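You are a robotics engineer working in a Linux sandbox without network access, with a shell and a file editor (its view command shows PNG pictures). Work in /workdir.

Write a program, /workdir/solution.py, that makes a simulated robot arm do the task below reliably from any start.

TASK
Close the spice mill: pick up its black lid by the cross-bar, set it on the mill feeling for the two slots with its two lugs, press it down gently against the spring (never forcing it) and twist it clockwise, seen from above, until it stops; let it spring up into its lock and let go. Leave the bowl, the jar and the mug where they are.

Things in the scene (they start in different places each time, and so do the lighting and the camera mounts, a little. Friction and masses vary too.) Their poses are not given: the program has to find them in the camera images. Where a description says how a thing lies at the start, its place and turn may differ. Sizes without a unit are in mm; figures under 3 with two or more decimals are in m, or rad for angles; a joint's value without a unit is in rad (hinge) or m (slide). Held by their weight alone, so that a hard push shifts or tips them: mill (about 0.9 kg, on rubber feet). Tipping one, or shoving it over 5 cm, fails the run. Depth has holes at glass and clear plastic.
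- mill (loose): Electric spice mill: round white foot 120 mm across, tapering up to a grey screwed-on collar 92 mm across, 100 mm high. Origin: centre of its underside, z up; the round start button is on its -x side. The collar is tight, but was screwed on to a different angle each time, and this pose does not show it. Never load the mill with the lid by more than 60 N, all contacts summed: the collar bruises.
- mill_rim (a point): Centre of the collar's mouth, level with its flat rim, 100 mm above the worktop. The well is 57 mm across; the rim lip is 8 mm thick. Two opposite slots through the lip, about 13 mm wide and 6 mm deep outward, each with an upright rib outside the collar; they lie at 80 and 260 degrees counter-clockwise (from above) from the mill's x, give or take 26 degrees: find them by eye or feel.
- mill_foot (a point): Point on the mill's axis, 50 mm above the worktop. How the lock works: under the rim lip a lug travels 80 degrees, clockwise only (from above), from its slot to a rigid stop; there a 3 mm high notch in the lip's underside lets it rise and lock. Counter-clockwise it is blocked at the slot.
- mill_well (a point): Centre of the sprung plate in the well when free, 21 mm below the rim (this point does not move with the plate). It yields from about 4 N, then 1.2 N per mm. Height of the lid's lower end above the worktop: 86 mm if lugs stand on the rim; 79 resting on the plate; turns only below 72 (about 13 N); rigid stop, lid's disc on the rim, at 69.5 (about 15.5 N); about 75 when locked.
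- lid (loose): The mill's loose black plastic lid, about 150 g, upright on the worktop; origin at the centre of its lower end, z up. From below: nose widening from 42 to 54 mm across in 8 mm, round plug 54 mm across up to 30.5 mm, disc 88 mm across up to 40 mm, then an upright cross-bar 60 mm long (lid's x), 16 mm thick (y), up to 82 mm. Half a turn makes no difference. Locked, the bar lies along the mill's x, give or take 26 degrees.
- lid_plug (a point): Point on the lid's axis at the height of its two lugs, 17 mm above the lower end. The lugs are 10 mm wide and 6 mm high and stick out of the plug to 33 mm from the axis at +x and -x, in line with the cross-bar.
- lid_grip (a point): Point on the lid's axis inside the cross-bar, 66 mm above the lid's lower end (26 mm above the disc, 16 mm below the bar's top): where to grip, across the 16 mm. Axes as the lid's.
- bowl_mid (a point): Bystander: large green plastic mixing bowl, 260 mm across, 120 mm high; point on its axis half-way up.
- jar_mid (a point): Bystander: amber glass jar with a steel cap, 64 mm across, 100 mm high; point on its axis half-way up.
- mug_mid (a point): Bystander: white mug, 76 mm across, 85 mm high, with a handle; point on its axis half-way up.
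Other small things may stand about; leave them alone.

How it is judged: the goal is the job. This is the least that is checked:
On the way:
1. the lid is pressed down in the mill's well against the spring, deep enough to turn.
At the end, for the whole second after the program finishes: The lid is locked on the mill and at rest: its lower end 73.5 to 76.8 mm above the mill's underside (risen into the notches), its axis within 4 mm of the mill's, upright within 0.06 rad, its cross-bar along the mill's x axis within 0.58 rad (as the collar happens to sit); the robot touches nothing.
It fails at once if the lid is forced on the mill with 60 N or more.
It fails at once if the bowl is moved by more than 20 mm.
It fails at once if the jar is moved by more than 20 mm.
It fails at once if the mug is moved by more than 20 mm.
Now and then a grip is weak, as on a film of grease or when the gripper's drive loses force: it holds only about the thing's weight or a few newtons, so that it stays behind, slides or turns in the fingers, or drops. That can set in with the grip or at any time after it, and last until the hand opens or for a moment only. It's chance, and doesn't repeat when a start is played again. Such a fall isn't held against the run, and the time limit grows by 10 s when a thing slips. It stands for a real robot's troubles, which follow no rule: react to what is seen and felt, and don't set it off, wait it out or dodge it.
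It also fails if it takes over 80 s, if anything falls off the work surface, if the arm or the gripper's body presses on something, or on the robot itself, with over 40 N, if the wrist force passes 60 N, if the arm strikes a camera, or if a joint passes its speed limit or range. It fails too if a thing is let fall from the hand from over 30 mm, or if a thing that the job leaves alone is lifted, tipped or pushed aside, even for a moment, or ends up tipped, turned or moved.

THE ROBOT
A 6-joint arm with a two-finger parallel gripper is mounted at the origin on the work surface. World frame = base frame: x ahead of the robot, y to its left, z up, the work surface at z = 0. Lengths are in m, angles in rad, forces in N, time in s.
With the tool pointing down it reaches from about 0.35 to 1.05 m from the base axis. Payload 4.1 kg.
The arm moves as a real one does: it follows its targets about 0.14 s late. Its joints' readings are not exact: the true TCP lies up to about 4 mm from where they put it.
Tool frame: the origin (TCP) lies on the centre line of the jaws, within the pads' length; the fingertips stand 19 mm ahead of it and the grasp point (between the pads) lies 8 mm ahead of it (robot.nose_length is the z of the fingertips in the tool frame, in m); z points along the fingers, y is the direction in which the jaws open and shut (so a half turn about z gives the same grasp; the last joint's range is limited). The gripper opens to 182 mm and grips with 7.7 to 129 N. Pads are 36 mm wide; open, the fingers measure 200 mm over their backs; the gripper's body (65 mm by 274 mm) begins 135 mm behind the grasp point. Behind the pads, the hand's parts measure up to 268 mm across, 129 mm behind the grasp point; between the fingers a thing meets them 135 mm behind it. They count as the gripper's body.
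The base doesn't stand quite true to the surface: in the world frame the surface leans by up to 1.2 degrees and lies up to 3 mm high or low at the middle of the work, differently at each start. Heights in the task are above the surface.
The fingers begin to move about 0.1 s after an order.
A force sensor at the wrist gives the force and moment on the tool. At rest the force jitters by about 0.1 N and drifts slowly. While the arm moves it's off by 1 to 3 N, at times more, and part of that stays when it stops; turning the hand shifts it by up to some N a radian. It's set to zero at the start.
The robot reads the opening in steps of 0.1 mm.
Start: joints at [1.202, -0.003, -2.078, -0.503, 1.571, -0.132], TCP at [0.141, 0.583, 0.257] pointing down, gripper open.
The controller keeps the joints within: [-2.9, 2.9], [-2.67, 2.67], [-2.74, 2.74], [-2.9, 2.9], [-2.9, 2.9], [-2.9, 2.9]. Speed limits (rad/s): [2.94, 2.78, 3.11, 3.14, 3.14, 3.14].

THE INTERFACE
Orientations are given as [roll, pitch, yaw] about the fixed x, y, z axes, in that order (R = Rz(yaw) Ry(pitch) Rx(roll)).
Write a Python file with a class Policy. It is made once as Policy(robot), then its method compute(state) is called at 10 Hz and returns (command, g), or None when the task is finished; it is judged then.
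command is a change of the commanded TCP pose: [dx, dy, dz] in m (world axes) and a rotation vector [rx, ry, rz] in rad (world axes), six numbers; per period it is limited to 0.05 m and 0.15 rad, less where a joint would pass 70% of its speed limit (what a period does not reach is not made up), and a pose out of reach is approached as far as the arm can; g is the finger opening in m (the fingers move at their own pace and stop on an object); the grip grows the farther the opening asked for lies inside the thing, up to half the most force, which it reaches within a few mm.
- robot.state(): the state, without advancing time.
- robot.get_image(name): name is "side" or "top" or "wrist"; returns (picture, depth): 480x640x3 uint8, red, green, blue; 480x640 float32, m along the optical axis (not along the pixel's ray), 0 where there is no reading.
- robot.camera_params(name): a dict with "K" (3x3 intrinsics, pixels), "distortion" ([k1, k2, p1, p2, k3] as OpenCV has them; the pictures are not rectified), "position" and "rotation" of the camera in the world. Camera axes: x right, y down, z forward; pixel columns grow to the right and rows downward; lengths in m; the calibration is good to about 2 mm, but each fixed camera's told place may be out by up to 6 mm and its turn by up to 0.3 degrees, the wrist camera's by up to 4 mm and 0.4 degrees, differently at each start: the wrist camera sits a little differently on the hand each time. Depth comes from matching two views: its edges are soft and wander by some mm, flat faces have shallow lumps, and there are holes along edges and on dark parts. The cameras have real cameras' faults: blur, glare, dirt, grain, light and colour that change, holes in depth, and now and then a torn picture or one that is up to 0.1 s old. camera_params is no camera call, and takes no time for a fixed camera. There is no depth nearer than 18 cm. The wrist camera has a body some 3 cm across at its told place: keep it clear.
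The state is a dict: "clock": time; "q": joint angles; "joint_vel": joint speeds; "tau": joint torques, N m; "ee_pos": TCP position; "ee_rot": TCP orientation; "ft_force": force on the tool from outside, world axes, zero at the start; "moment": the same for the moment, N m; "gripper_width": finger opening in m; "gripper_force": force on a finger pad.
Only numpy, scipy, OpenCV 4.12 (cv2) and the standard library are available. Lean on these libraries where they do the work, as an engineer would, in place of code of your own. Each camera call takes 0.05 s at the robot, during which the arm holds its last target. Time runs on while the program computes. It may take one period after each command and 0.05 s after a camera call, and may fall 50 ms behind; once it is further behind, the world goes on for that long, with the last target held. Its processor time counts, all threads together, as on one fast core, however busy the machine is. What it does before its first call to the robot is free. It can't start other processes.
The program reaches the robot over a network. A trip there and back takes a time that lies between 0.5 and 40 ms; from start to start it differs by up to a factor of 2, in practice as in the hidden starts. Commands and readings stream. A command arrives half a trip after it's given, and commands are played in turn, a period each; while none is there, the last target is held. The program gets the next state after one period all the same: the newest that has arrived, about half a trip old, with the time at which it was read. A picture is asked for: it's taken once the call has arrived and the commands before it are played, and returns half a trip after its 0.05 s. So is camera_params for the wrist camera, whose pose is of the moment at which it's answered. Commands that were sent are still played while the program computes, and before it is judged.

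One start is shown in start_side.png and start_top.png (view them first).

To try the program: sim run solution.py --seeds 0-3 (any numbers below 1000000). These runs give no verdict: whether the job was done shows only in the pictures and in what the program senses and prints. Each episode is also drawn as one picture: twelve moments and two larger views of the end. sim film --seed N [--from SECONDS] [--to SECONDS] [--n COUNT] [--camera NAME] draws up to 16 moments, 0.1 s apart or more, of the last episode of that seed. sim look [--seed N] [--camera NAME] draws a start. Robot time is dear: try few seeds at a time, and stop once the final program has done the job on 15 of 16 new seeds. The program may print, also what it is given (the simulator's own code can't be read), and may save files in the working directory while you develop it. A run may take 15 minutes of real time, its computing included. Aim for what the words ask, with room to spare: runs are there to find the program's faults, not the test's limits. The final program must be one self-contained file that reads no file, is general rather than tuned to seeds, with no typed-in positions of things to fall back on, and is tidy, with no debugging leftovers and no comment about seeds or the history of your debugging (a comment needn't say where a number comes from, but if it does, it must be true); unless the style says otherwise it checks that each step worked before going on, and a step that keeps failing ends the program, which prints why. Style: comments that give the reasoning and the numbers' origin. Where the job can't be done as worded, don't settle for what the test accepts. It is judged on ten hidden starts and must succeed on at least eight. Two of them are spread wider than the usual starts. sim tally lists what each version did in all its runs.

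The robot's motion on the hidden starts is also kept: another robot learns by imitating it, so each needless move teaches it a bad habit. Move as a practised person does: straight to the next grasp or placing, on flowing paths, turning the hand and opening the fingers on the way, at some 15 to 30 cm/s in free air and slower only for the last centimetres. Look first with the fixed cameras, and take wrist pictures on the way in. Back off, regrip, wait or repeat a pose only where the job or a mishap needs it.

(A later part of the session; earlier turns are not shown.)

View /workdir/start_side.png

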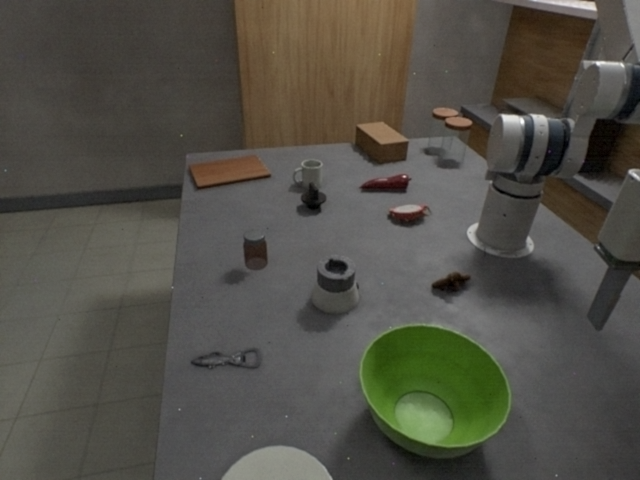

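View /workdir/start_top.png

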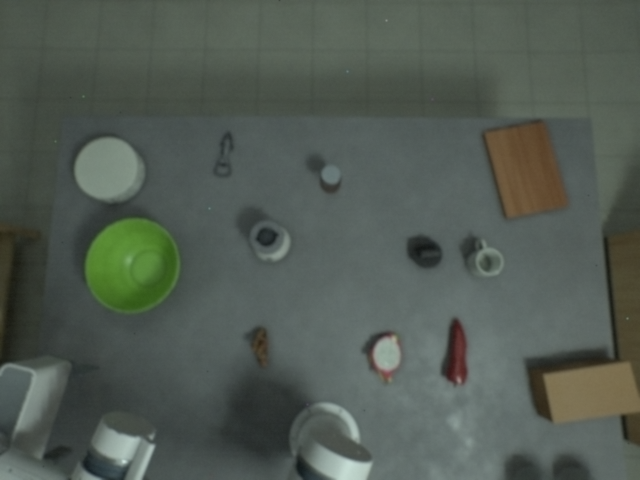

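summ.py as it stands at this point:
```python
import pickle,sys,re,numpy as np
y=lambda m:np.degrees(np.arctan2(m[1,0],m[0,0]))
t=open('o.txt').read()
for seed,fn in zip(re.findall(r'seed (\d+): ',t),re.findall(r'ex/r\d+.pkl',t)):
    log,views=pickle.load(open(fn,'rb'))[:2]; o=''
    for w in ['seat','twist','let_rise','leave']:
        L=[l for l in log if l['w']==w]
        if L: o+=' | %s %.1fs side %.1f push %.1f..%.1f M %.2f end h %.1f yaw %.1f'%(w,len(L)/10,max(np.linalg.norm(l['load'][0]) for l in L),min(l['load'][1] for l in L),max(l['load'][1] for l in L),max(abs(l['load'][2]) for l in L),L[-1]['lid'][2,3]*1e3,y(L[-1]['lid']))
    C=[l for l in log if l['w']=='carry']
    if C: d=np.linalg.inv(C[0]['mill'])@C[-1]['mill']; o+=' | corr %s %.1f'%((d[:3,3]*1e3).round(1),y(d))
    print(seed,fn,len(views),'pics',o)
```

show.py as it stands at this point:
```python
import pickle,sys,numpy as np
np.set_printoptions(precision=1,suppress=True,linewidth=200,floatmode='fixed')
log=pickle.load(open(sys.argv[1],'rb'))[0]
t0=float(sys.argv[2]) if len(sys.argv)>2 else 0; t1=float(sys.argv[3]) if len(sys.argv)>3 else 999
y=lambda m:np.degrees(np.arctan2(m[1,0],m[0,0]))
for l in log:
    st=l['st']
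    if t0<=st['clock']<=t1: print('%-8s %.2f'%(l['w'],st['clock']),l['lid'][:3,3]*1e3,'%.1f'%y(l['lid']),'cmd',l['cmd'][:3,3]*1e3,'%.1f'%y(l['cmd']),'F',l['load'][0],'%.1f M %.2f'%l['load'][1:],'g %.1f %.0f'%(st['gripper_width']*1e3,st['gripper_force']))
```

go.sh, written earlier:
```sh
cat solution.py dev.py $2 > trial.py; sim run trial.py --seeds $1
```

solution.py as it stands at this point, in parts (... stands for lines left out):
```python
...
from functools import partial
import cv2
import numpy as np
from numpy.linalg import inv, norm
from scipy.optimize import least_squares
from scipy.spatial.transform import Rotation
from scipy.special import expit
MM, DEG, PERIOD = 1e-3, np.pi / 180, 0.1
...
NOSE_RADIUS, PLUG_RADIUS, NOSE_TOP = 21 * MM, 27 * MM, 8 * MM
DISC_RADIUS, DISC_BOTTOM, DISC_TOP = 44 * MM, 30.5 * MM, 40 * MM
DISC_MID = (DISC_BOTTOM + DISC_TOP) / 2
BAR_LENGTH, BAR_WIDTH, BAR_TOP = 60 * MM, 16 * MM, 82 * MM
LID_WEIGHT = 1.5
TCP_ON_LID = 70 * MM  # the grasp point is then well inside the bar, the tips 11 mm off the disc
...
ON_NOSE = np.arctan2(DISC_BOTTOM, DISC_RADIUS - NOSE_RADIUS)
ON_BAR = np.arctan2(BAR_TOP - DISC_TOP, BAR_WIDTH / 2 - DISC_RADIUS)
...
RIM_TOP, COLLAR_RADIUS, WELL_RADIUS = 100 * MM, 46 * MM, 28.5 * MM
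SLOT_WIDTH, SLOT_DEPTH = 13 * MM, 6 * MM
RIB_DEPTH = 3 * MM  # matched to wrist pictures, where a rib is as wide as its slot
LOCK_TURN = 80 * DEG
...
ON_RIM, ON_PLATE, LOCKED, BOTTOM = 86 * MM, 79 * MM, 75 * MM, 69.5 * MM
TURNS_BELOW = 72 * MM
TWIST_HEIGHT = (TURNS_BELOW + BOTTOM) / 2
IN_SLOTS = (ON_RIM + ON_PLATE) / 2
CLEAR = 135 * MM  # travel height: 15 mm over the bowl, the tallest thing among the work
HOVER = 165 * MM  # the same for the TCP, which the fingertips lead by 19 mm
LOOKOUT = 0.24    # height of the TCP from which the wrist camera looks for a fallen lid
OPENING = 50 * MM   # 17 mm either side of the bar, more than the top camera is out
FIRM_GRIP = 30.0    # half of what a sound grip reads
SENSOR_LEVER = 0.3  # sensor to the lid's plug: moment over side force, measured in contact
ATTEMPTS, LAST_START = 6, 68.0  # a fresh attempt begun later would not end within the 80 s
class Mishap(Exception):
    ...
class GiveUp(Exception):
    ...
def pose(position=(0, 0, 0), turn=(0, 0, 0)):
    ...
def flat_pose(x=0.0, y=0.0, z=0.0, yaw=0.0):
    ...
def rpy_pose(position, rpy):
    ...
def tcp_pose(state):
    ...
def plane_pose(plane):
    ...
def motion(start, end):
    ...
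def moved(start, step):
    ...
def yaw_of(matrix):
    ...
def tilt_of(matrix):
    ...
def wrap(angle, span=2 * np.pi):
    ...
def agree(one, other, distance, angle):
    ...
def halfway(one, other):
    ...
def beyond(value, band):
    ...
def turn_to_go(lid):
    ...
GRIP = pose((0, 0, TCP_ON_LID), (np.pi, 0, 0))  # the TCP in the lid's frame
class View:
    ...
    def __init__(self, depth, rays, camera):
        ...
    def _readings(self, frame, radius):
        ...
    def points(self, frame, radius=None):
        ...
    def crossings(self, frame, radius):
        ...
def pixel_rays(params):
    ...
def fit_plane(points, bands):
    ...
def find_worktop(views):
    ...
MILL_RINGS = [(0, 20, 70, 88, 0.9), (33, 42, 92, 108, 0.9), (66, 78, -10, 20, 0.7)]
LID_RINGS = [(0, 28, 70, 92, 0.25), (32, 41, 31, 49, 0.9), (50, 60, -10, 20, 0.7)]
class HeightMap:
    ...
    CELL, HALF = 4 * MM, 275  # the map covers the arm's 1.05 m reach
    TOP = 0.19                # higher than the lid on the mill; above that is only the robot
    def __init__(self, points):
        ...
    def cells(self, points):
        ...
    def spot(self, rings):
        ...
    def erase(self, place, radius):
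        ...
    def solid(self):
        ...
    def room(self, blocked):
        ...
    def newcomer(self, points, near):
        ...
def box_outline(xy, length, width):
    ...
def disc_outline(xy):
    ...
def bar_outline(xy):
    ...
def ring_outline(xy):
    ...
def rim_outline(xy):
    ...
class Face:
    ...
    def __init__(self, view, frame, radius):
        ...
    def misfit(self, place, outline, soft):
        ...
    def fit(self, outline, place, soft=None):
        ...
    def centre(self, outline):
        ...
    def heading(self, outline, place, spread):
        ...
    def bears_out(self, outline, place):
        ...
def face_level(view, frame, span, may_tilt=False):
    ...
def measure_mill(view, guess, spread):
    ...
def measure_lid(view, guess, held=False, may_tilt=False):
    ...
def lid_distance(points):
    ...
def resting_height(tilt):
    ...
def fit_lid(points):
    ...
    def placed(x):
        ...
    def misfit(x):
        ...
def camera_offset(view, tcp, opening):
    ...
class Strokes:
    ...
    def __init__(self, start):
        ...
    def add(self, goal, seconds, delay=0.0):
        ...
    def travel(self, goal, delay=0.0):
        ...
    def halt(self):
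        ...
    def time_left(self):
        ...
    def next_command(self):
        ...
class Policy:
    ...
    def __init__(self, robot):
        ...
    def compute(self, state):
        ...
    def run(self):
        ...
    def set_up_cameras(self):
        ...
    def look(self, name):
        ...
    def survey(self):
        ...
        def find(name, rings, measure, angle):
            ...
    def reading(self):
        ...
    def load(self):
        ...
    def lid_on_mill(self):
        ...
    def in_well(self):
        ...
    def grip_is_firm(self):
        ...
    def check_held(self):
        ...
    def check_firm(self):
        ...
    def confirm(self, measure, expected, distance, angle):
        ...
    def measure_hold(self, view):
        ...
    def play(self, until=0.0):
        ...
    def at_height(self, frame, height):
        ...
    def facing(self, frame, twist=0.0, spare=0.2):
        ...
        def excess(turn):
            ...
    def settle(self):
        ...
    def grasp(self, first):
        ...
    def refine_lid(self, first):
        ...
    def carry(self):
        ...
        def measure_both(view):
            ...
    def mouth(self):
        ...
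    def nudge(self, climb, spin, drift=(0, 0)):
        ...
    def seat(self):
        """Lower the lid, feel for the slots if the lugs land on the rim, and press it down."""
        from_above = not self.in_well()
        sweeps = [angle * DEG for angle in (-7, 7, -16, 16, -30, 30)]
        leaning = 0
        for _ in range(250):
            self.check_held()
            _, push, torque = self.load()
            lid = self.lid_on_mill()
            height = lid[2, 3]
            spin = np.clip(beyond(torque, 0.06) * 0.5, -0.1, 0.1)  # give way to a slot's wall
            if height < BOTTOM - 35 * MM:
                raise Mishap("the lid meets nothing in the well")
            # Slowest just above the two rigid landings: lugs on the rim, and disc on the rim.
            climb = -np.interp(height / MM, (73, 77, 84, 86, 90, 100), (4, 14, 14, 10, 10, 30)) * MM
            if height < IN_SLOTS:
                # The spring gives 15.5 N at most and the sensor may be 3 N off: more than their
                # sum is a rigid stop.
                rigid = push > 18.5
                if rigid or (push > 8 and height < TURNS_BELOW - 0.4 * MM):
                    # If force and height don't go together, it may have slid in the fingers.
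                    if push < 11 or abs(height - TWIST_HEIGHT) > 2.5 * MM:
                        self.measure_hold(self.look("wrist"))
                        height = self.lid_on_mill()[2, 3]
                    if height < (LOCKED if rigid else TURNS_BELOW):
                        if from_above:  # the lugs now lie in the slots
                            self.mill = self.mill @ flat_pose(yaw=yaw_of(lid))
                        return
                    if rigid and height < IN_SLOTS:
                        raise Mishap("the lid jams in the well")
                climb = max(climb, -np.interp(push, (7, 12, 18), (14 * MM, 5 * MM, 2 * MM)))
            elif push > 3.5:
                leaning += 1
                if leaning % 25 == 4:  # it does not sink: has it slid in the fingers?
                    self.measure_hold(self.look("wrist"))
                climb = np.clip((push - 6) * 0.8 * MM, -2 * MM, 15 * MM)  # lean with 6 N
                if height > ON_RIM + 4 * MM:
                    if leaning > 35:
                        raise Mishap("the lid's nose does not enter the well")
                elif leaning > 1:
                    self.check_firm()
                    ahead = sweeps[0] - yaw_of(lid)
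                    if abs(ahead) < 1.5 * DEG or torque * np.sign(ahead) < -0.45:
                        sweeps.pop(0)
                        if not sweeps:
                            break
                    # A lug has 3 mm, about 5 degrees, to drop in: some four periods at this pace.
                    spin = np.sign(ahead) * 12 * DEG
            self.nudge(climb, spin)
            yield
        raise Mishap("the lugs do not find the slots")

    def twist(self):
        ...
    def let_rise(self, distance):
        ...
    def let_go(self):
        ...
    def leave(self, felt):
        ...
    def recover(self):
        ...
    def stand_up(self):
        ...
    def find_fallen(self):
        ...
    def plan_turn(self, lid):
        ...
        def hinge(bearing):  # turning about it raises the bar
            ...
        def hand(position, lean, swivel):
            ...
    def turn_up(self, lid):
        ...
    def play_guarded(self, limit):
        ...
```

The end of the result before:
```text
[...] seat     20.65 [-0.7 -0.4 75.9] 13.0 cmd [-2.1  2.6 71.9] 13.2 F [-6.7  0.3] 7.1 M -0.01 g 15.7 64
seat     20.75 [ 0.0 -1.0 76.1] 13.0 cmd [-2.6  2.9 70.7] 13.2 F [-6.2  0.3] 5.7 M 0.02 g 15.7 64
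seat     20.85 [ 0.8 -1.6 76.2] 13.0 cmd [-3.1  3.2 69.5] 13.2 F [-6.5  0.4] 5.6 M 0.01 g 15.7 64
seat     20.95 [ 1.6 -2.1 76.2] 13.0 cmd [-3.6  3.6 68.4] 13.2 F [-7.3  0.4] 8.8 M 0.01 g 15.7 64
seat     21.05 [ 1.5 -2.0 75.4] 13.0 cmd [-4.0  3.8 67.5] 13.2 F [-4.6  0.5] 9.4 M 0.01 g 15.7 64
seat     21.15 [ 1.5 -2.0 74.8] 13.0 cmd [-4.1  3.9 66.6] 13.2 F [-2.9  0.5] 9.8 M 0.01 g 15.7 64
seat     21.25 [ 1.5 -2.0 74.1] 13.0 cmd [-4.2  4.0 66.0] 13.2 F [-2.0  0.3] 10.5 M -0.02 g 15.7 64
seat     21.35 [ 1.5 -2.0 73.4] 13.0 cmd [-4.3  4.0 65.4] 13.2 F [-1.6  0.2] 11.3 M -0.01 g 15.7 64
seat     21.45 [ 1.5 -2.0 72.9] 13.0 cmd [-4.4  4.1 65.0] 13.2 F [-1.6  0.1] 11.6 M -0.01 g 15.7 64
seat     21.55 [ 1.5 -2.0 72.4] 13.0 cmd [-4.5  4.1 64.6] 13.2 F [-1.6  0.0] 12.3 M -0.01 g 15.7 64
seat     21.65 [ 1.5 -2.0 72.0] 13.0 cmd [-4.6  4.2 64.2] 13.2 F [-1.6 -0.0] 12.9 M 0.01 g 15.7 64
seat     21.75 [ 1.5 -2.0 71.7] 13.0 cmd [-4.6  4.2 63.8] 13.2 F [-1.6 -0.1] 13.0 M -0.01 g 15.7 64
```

```bash
cd /workdir; python3 - <<'E'
exec(open('ed.py').read())
rep("        leaning = 0\n","        leaning, perch = 0, np.inf  # periods spent leaning on the mill, and at what height\n")
rep('''                leaning += 1
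''','''                leaning, perch = leaning + 1, height
''')
rep('''                climb = np.clip((push - 6) * 0.8 * MM, -2 * MM, 15 * MM)  # lean with 6 N
''','''                # Lean with 6 to 12 N. The joints stick, so a narrower band makes the arm bounce.
                climb = np.clip(beyond(push - 9, 3) * 0.5 * MM, -1 * MM, 8 * MM)
''')
rep('''                    spin = np.sign(ahead) * 12 * DEG
''','''                    spin = np.sign(ahead) * 12 * DEG
            elif abs(height - perch) < 1.5 * MM:
                climb = -4 * MM  # over the slots, or merely lifted off: find out gently
''')
save()
E
bash go.sh 16-16 inj_slot.py | tee o.txt; python3 summ.py; python3 show.py $(grep -o 'ex/r.*pkl' o.txt) 9 30 | grep seat | awk 'NR%2==0' | cut -c1-105
```

```text
seed 16: ran (26.18 s, 0.14 s of it while the program computed)
  peaks (forces smoothed over 0.04 s; joint_speed as a share of its limit): {'wrist_N': 30.17, 'joint_speed': 0.46}
  printed:
    felt True hold [ 1.7  0.  69.9] tilt 0.0
    Locked: the lid is seen 75.0 mm up, turned by 81 degrees; its rise was felt.
    ex/r29713.pkl
seed 16 drawn, picture: /workdir/pics/film_34_16.png
1 run
16 ex/r29713.pkl 9 pics  | seat 11.7s side 11.4 push -1.0..32.2 M 0.28 end h 71.8 yaw 9.7 | twist 2.7s side 6.1 push 12.9..14.8 M 0.25 end h 70.8 yaw -81.5 | let_rise 0.7s side 6.1 push 10.2..14.8 M 0.26 end h 73.8 yaw -81.5 | leave 0.9s side 3.5 push -0.7..9.8 M 0.03 end h 125.1 yaw -81.5 | corr [ 5.4 -3.1  3.2] -7.2
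seat     9.17 [-0.0  0.5 91.1] 0.0 cmd [-0.6  0.4 88.4] -0.0 F [-4.4  0.6] 0.5 M 0.02 g 15.7 64
seat     9.37 [-0.2  0.6 89.4] 0.0 cmd [-0.9  0.6 86.4] -0.0 F [-2.6  0.2] 1.4 M 0.02 g 15.7 64
seat     9.57 [-0.3  0.7 87.6] 0.0 cmd [-1.0  0.7 84.4] -0.0 F [-1.5  0.1] 0.9 M -0.01 g 15.7 64
seat     9.77 [-0.2  0.7 85.8] 0.0 cmd [-1.3  0.9 83.4] -1.2 F [-4.1  0.0] 8.8 M 0.02 g 15.7 64
seat     9.97 [ 0.5  0.4 85.6] -0.9 cmd [-2.4  1.9 84.3] -3.6 F [-8.5  2.8] 19.2 M 0.22 g 15.7 64
seat     10.22 [ 0.4  0.4 85.5] -3.3 cmd [-3.2  3.1 85.7] -6.0 F [-6.7  3.4] 29.0 M 0.28 g 15.7 64
seat     10.43 [-0.3  0.7 85.8] -5.7 cmd [-3.1  3.3 86.1] -8.4 F [1.1 0.1] 9.9 M 0.06 g 15.7 64
seat     10.62 [-0.8  0.9 85.9] -7.7 cmd [-3.2  3.2 86.1] -6.0 F [-0.2 -1.2] 8.6 M 0.03 g 15.7 64
seat     10.82 [-0.8  1.0 85.9] -6.7 cmd [-3.2  3.2 86.1] -3.6 F [-1.3  0.8] 9.2 M -0.05 g 15.7 64
seat     11.03 [-0.8  1.1 85.9] -4.4 cmd [-3.3  3.3 86.1] -1.2 F [-1.1  0.4] 7.7 M -0.04 g 15.7 64
seat     11.22 [-0.8  1.2 85.9] -2.0 cmd [-3.3  3.3 86.1] 1.2 F [-0.8  0.0] 7.5 M -0.01 g 15.7 64
seat     11.43 [-0.8  1.3 85.9] 0.5 cmd [-3.3  3.3 86.0] 3.6 F [-0.9  0.2] 4.7 M -0.01 g 15.7 64
seat     11.62 [-2.5  2.6 86.0] 2.9 cmd [-3.2  3.2 85.2] 3.6 F [2.5 1.0] 1.9 M 0.00 g 15.7 64
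seat     11.82 [-2.5  3.4 86.1] 3.5 cmd [-2.9  2.8 84.4] 3.6 F [ 2.8 -2.6] 0.8 M 0.01 g 15.7 64
seat     12.03 [-2.4  3.5 86.1] 3.6 cmd [-2.7  2.2 83.6] 3.6 F [ 3.0 -2.3] 0.6 M 0.02 g 15.7 64
seat     12.22 [-2.4  3.5 85.9] 3.7 cmd [-2.4  1.7 83.2] 4.8 F [ 3.4 -2.2] 6.1 M -0.00 g 15.7 64
seat     12.43 [-2.2  3.4 85.2] 4.7 cmd [-2.5  1.6 84.2] 7.2 F [-0.3 -0.1] 22.3 M -0.16 g 15.7 64
seat     12.62 [-2.2  3.6 85.2] 7.0 cmd [-2.3  1.7 84.7] 7.2 F [1.9 1.5] 14.6 M -0.19 g 15.7 64
seat     12.82 [-2.3  3.6 85.1] 7.7 cmd [-2.0  1.5 84.7] 4.8 F [2.7 0.5] 12.1 M -0.06 g 15.7 64
seat     13.03 [-2.3  3.4 85.2] 5.6 cmd [-1.9  0.9 84.9] 2.4 F [ 1.9 -3.7] 15.1 M 0.18 g 15.7 64
seat     13.22 [-2.6  3.3 85.3] 3.3 cmd [-2.5  0.5 85.9] 0.0 F [-0.2 -2.6] 24.1 M 0.19 g 15.7 64
seat     13.47 [-2.5  3.2 85.4] 0.8 cmd [-2.6  0.4 87.5] -2.4 F [-0.7 -1.6] 30.0 M 0.24 g 15.7 64
seat     13.68 [-2.5  3.2 85.5] -1.5 cmd [-2.6  0.2 89.1] -4.8 F [ 1.5 -1.2] 28.2 M 0.20 g 15.7 64
seat     13.88 [-3.4  3.6 85.8] -3.9 cmd [-1.9 -0.8 89.5] -7.2 F [ 6.6 -3.4] 14.3 M 0.14 g 15.7 64
seat     14.07 [-3.5  3.7 85.9] -6.3 cmd [-1.3 -1.8 89.5] -9.6 F [ 5.6 -3.1] 9.0 M 0.08 g 15.7 64
seat     14.28 [-3.5  3.7 86.0] -8.7 cmd [-0.7 -2.4 89.1] -10.8 F [ 4.3 -1.1] 1.6 M 0.05 g 15.7 64
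seat     14.47 [-1.2  2.0 88.5] -10.3 cmd [-0.7 -2.4 87.7] -10.8 F [0.1 0.1] 0.3 M -0.02 g 15.7 64
seat     14.68 [-0.8  1.6 87.7] -10.5 cmd [-1.0 -2.3 85.7] -10.8 F [-0.3 -0.0] 0.4 M -0.01 g 15.7 64
seat     14.88 [-1.0 -0.4 86.1] -10.7 cmd [-1.1 -2.0 84.9] -10.8 F [-2.9  1.9] 1.0 M 0.00 g 15.7 64
seat     15.07 [ 0.0 -2.1 86.3] -10.8 cmd [-1.4 -1.6 84.1] -10.8 F [-3.1  1.4] -0.3 M -0.00 g 15.7 64
seat     15.28 [ 1.0 -2.9 86.9] -10.8 cmd [-1.8 -1.3 83.3] -10.8 F [-3.4  0.8] -0.5 M -0.01 g 15.7 64
seat     15.47 [ 1.2 -3.1 86.6] -10.8 cmd [-2.0 -1.2 82.5] -10.8 F [-0.0  0.1] 0.5 M -0.01 g 15.7 64
seat     15.68 [ 0.8 -2.8 85.9] -11.0 cmd [-2.0 -1.2 82.5] -13.2 F [-0.7 -1.1] 11.4 M 0.02 g 15.7 64
seat     15.88 [ 0.9 -3.0 85.9] -12.9 cmd [-2.3 -1.6 82.5] -15.6 F [-0.1 -3.1] 10.7 M 0.08 g 15.7 64
seat     16.07 [ 0.9 -3.1 85.9] -15.2 cmd [-2.6 -2.0 82.5] -18.0 F [-0.0 -3.1] 10.8 M 0.10 g 15.7 64
seat     16.27 [ 0.8 -3.1 85.9] -17.2 cmd [-2.8 -2.4 82.5] -15.6 F [-0.1 -2.7] 11.1 M 0.09 g 15.7 64
seat     16.48 [ 0.5 -3.7 85.9] -16.2 cmd [-2.6 -1.8 82.5] -13.2 F [-2.0  3.6] 13.4 M -0.12 g 15.7 64
seat     16.68 [ 0.5 -3.6 85.8] -13.9 cmd [-2.6 -1.2 82.8] -10.8 F [-2.2  3.1] 14.3 M -0.09 g 15.7 64
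seat     16.88 [ 0.4 -3.6 85.8] -11.6 cmd [-2.9 -1.0 83.2] -8.4 F [-2.4  1.0] 16.5 M -0.06 g 15.7 64
seat     17.07 [ 0.6 -3.6 85.7] -9.2 cmd [-2.9 -0.8 83.6] -6.0 F [-2.2  0.9] 17.1 M -0.09 g 15.7 64
seat     17.33 [ 0.6 -3.5 85.7] -6.7 cmd [-3.0 -0.7 84.1] -3.6 F [-1.7  0.5] 17.1 M -0.11 g 15.7 64
seat     17.53 [ 0.6 -3.4 85.7] -4.4 cmd [-3.1 -0.6 84.6] -1.2 F [-1.0 -0.1] 15.9 M -0.08 g 15.7 64
seat     17.73 [ 0.6 -3.3 85.7] -1.9 cmd [-3.2 -0.6 84.8] 1.2 F [-1.0  0.0] 13.7 M -0.07 g 15.7 64
seat     17.93 [ 0.5 -3.2 85.6] 0.5 cmd [-3.2 -0.6 84.9] 3.6 F [-0.9  0.0] 12.1 M -0.05 g 15.7 64
seat     18.13 [ 0.5 -3.1 85.6] 2.9 cmd [-3.2 -0.6 84.9] 6.0 F [-0.4 -0.1] 9.1 M -0.06 g 15.7 64
seat     18.33 [ 0.2 -2.9 85.5] 5.4 cmd [-3.1 -0.7 84.8] 8.4 F [ 2.6 -0.7] 5.6 M -0.01 g 15.7 64
seat     18.53 [-1.8 -1.2 85.3] 7.9 cmd [-2.6 -0.7 84.4] 9.6 F [3.6 2.3] 2.6 M -0.05 g 15.7 64
seat     18.73 [-2.2 -0.9 85.4] 9.4 cmd [-2.1 -0.7 83.6] 9.6 F [3.3 2.0] 1.7 M -0.05 g 15.7 64
seat     18.93 [-2.2 -0.9 85.3] 9.5 cmd [-1.5 -0.8 82.8] 9.6 F [3.3 2.1] 1.5 M -0.05 g 15.7 64
seat     19.13 [-2.4 -0.8 84.8] 9.5 cmd [-0.9 -1.0 82.0] 9.6 F [4.5 0.2] 2.1 M 0.03 g 15.7 64
seat     19.33 [-3.1 -0.3 81.6] 9.5 cmd [-0.6 -1.2 79.2] 9.6 F [ 1.1 -0.8] 0.9 M 0.05 g 15.7 64
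seat     19.53 [-1.6 -1.3 79.7] 9.5 cmd [-0.6 -1.1 76.4] 9.6 F [-1.2  1.0] 0.8 M 0.06 g 15.7 64
seat     19.73 [ 0.3 -2.6 78.6] 9.5 cmd [-1.1 -0.6 73.6] 9.8 F [-4.5  1.8] 6.1 M 0.09 g 15.7 64
seat     19.93 [ 0.1 -2.5 76.0] 9.6 cmd [-1.0 -0.4 71.1] 9.9 F [-0.0  1.6] 8.2 M 0.06 g 15.7 64
seat     20.13 [ 0.2 -2.5 73.7] 9.7 cmd [-1.0 -0.2 69.7] 9.9 F [-1.6  1.3] 10.8 M -0.01 g 15.7 64
seat     20.33 [ 0.2 -2.5 72.2] 9.7 cmd [-1.2  0.0 68.9] 9.9 F [-2.5  1.0] 12.7 M -0.04 g 15.7 64
```

```bash
cd /workdir; awk 'length>100' solution.py; sim run solution.py --seeds 100-107 | grep -v "printed:"
```

```text
seed 100: ran (16.44 s, 0.17 s of it while the program computed)
  peaks (forces smoothed over 0.04 s; joint_speed as a share of its limit): {'wrist_N': 25.22, 'joint_speed': 0.34}
    Locked: the lid is seen 76.5 mm up, turned by 82 degrees; its rise was felt.
seed 101: ran (16.04 s, 0.17 s of it while the program computed)
  peaks (forces smoothed over 0.04 s; joint_speed as a share of its limit): {'wrist_N': 13.67, 'joint_speed': 0.37}
    Locked: the lid is seen 75.3 mm up, turned by 79 degrees; its rise was felt.
seed 102: ran (17.44 s, 0.17 s of it while the program computed)
  peaks (forces smoothed over 0.04 s; joint_speed as a share of its limit): {'wrist_N': 13.99, 'joint_speed': 0.33}
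    Locked: the lid is seen 75.7 mm up, turned by 79 degrees; its rise was felt.
seed 103: ran (15.59 s, 0.17 s of it while the program computed)
  peaks (forces smoothed over 0.04 s; joint_speed as a share of its limit): {'wrist_N': 13.68, 'joint_speed': 0.34}
    Locked: the lid is seen 74.6 mm up, turned by 81 degrees; its rise was not felt.
seed 104: ran (15.79 s, 0.17 s of it while the program computed)
  peaks (forces smoothed over 0.04 s; joint_speed as a share of its limit): {'wrist_N': 17.26, 'joint_speed': 0.36}
    Locked: the lid is seen 75.5 mm up, turned by 79 degrees; its rise was felt.
seed 105: ran (17.69 s, 0.16 s of it while the program computed)
  peaks (forces smoothed over 0.04 s; joint_speed as a share of its limit): {'wrist_N': 14.25, 'joint_speed': 0.33}
    Locked: the lid is seen 75.6 mm up, turned by 79 degrees; its rise was felt.
seed 106: ran (17.24 s, 0.11 s of it while the program computed)
  peaks (forces smoothed over 0.04 s; joint_speed as a share of its limit): {'wrist_N': 14.27, 'joint_speed': 0.34}
    Locked: the lid is seen 75.7 mm up, turned by 80 degrees; its rise was felt.
seed 107: ran (16.68 s, 0.16 s of it while the program computed)
  peaks (forces smoothed over 0.04 s; joint_speed as a share of its limit): {'wrist_N': 14.98, 'joint_speed': 0.5}
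    Locked: the lid is seen 76.0 mm up, turned by 82 degrees; its rise was felt.
seed 100 drawn, picture: /workdir/pics/film_42_100.png
seed 101 drawn, picture: /workdir/pics/film_42_101.png
seed 102 drawn, picture: /workdir/pics/film_42_102.png
seed 103 drawn, picture: /workdir/pics/film_42_103.png
seed 104 drawn, picture: /workdir/pics/film_42_104.png
seed 105 drawn, picture: /workdir/pics/film_42_105.png
seed 106 drawn, picture: /workdir/pics/film_42_106.png
seed 107 drawn, picture: /workdir/pics/film_42_107.png
8 run
```

```bash
cd /workdir; sim run solution.py --seeds 108-115 | grep -v "printed:\|drawn"; python3 -c "
import cv2,glob,numpy as np
t=[]
for s in range(100,116):
    im=cv2.imread(sorted(glob.glob('pics/film_*_%d.png'%s))[-1]); c=cv2.resize(im[800:990,205:425],None,fx=2,fy=2,interpolation=2); cv2.putText(c,str(s),(8,28),0,.9,(0,255,255),2); t.append(c)
cv2.imwrite('a.png',np.vstack([np.hstack(t[k*4:k*4+4]) for k in range(4)]))"; sim tally | tail -20
```

View /workdir/a.png

View /workdir/pics/film_42_103.png

```text
seed 108: ran (15.92 s, 0.16 s of it while the program computed)
  peaks (forces smoothed over 0.04 s; joint_speed as a share of its limit): {'wrist_N': 19.5, 'joint_speed': 0.33}
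    Locked: the lid is seen 76.0 mm up, turned by 82 degrees; its rise was felt.
seed 109: ran (45.11 s, 0.17 s of it while the program computed)
  peaks (forces smoothed over 0.04 s; joint_speed as a share of its limit): {'wrist_N': 24.3, 'joint_speed': 0.33}
    At 18.5 s: the lid has not risen into its lock.
    At 24.1 s: the lid has not risen into its lock.
    At 29.0 s: the lid has not risen into its lock.
    At 33.5 s: the lid has not risen into its lock.
    At 38.5 s: the lid has not risen into its lock.
    Locked: the lid is seen 73.8 mm up, turned by 87 degrees; its rise was not felt.
seed 110: ran (15.98 s, 0.16 s of it while the program computed)
  peaks (forces smoothed over 0.04 s; joint_speed as a share of its limit): {'wrist_N': 15.08, 'joint_speed': 0.33}
    Locked: the lid is seen 75.7 mm up, turned by 80 degrees; its rise was felt.
seed 111: stopped at 6.59 s: the force at the wrist passed 60 N (6.59 s, 0.15 s of it while the program computed)
  peaks (forces smoothed over 0.04 s; joint_speed as a share of its limit): {'wrist_N': 60.59, 'joint_speed': 0.45}
    At 4.9 s: the lid has slipped out of the hand.
seed 112: ran (17.99 s, 0.17 s of it while the program computed)
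  peaks (forces smoothed over 0.04 s; joint_speed as a share of its limit): {'wrist_N': 15.49, 'joint_speed': 0.33}
    Locked: the lid is seen 75.6 mm up, turned by 80 degrees; its rise was felt.
seed 113: ran (15.82 s, 0.16 s of it while the program computed)
  peaks (forces smoothed over 0.04 s; joint_speed as a share of its limit): {'wrist_N': 13.66, 'joint_speed': 0.36}
    Locked: the lid is seen 75.4 mm up, turned by 82 degrees; its rise was felt.
seed 114: ran (19.03 s, 0.16 s of it while the program computed)
  peaks (forces smoothed over 0.04 s; joint_speed as a share of its limit): {'wrist_N': 13.01, 'joint_speed': 0.33}
    Locked: the lid is seen 74.5 mm up, turned by 81 degrees; its rise was felt.
seed 115: ran (15.62 s, 0.15 s of it while the program computed)
  peaks (forces smoothed over 0.04 s; joint_speed as a share of its limit): {'wrist_N': 15.42, 'joint_speed': 0.33}
    Locked: the lid is seen 74.6 mm up, turned by 81 degrees; its rise was felt.
8 run
versions 1-6: 17 runs
version 7, trial.py: 2 runs, on seeds 6-7; peak wrist force 4 N, highest fall 86 mm, largest shift of a thing to be left alone 0 mm
version 8, trial.py: 2 runs, on seeds 6-7; peak wrist force 80 N, highest fall 100 mm, largest shift of a thing to be left alone 0 mm
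version 9, trial.py: 2 runs, on seeds 7-8; peak wrist force 12 N, highest fall 95 mm, largest shift of a thing to be left alone 1 mm
version 10, trial.py: 1 runs, on seeds 9; peak wrist force 19 N, highest fall 0 mm, largest shift of a thing to be left alone 0 mm
version 11, trial.py: 1 runs, on seeds 10; peak wrist force 33 N, highest fall 0 mm, largest shift of a thing to be left alone 0 mm
version 12, trial.py: 1 runs, on seeds 11; peak wrist force 38 N, highest fall 17 mm, largest shift of a thing to be left alone 0 mm
version 13, trial.py: 1 runs, on seeds 11; peak wrist force 49 N, highest fall 16 mm, largest shift of a thing to be left alone 0 mm
version 14, trial.py: 4 runs, on seeds 12-15; peak wrist force 26 N, highest fall 0 mm, largest shift of a thing to be left alone 0 mm
version 15, trial.py: 1 runs, on seeds 11; peak wrist force 25 N, highest fall 16 mm, largest shift of a thing to be left alone 0 mm
version 16, trial.py: 1 runs, on seeds 16; peak wrist force 32 N, highest fall 0 mm, largest shift of a thing to be left alone 0 mm
version 17, trial.py: 1 runs, on seeds 16; peak wrist force 30 N, highest fall 0 mm, largest shift of a thing to be left alone 0 mm
version 18, solution.py as it stands: 16 runs, on seeds 100-115; peak wrist force 61 N, highest fall 0 mm, largest shift of a thing to be left alone 0 mm
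```

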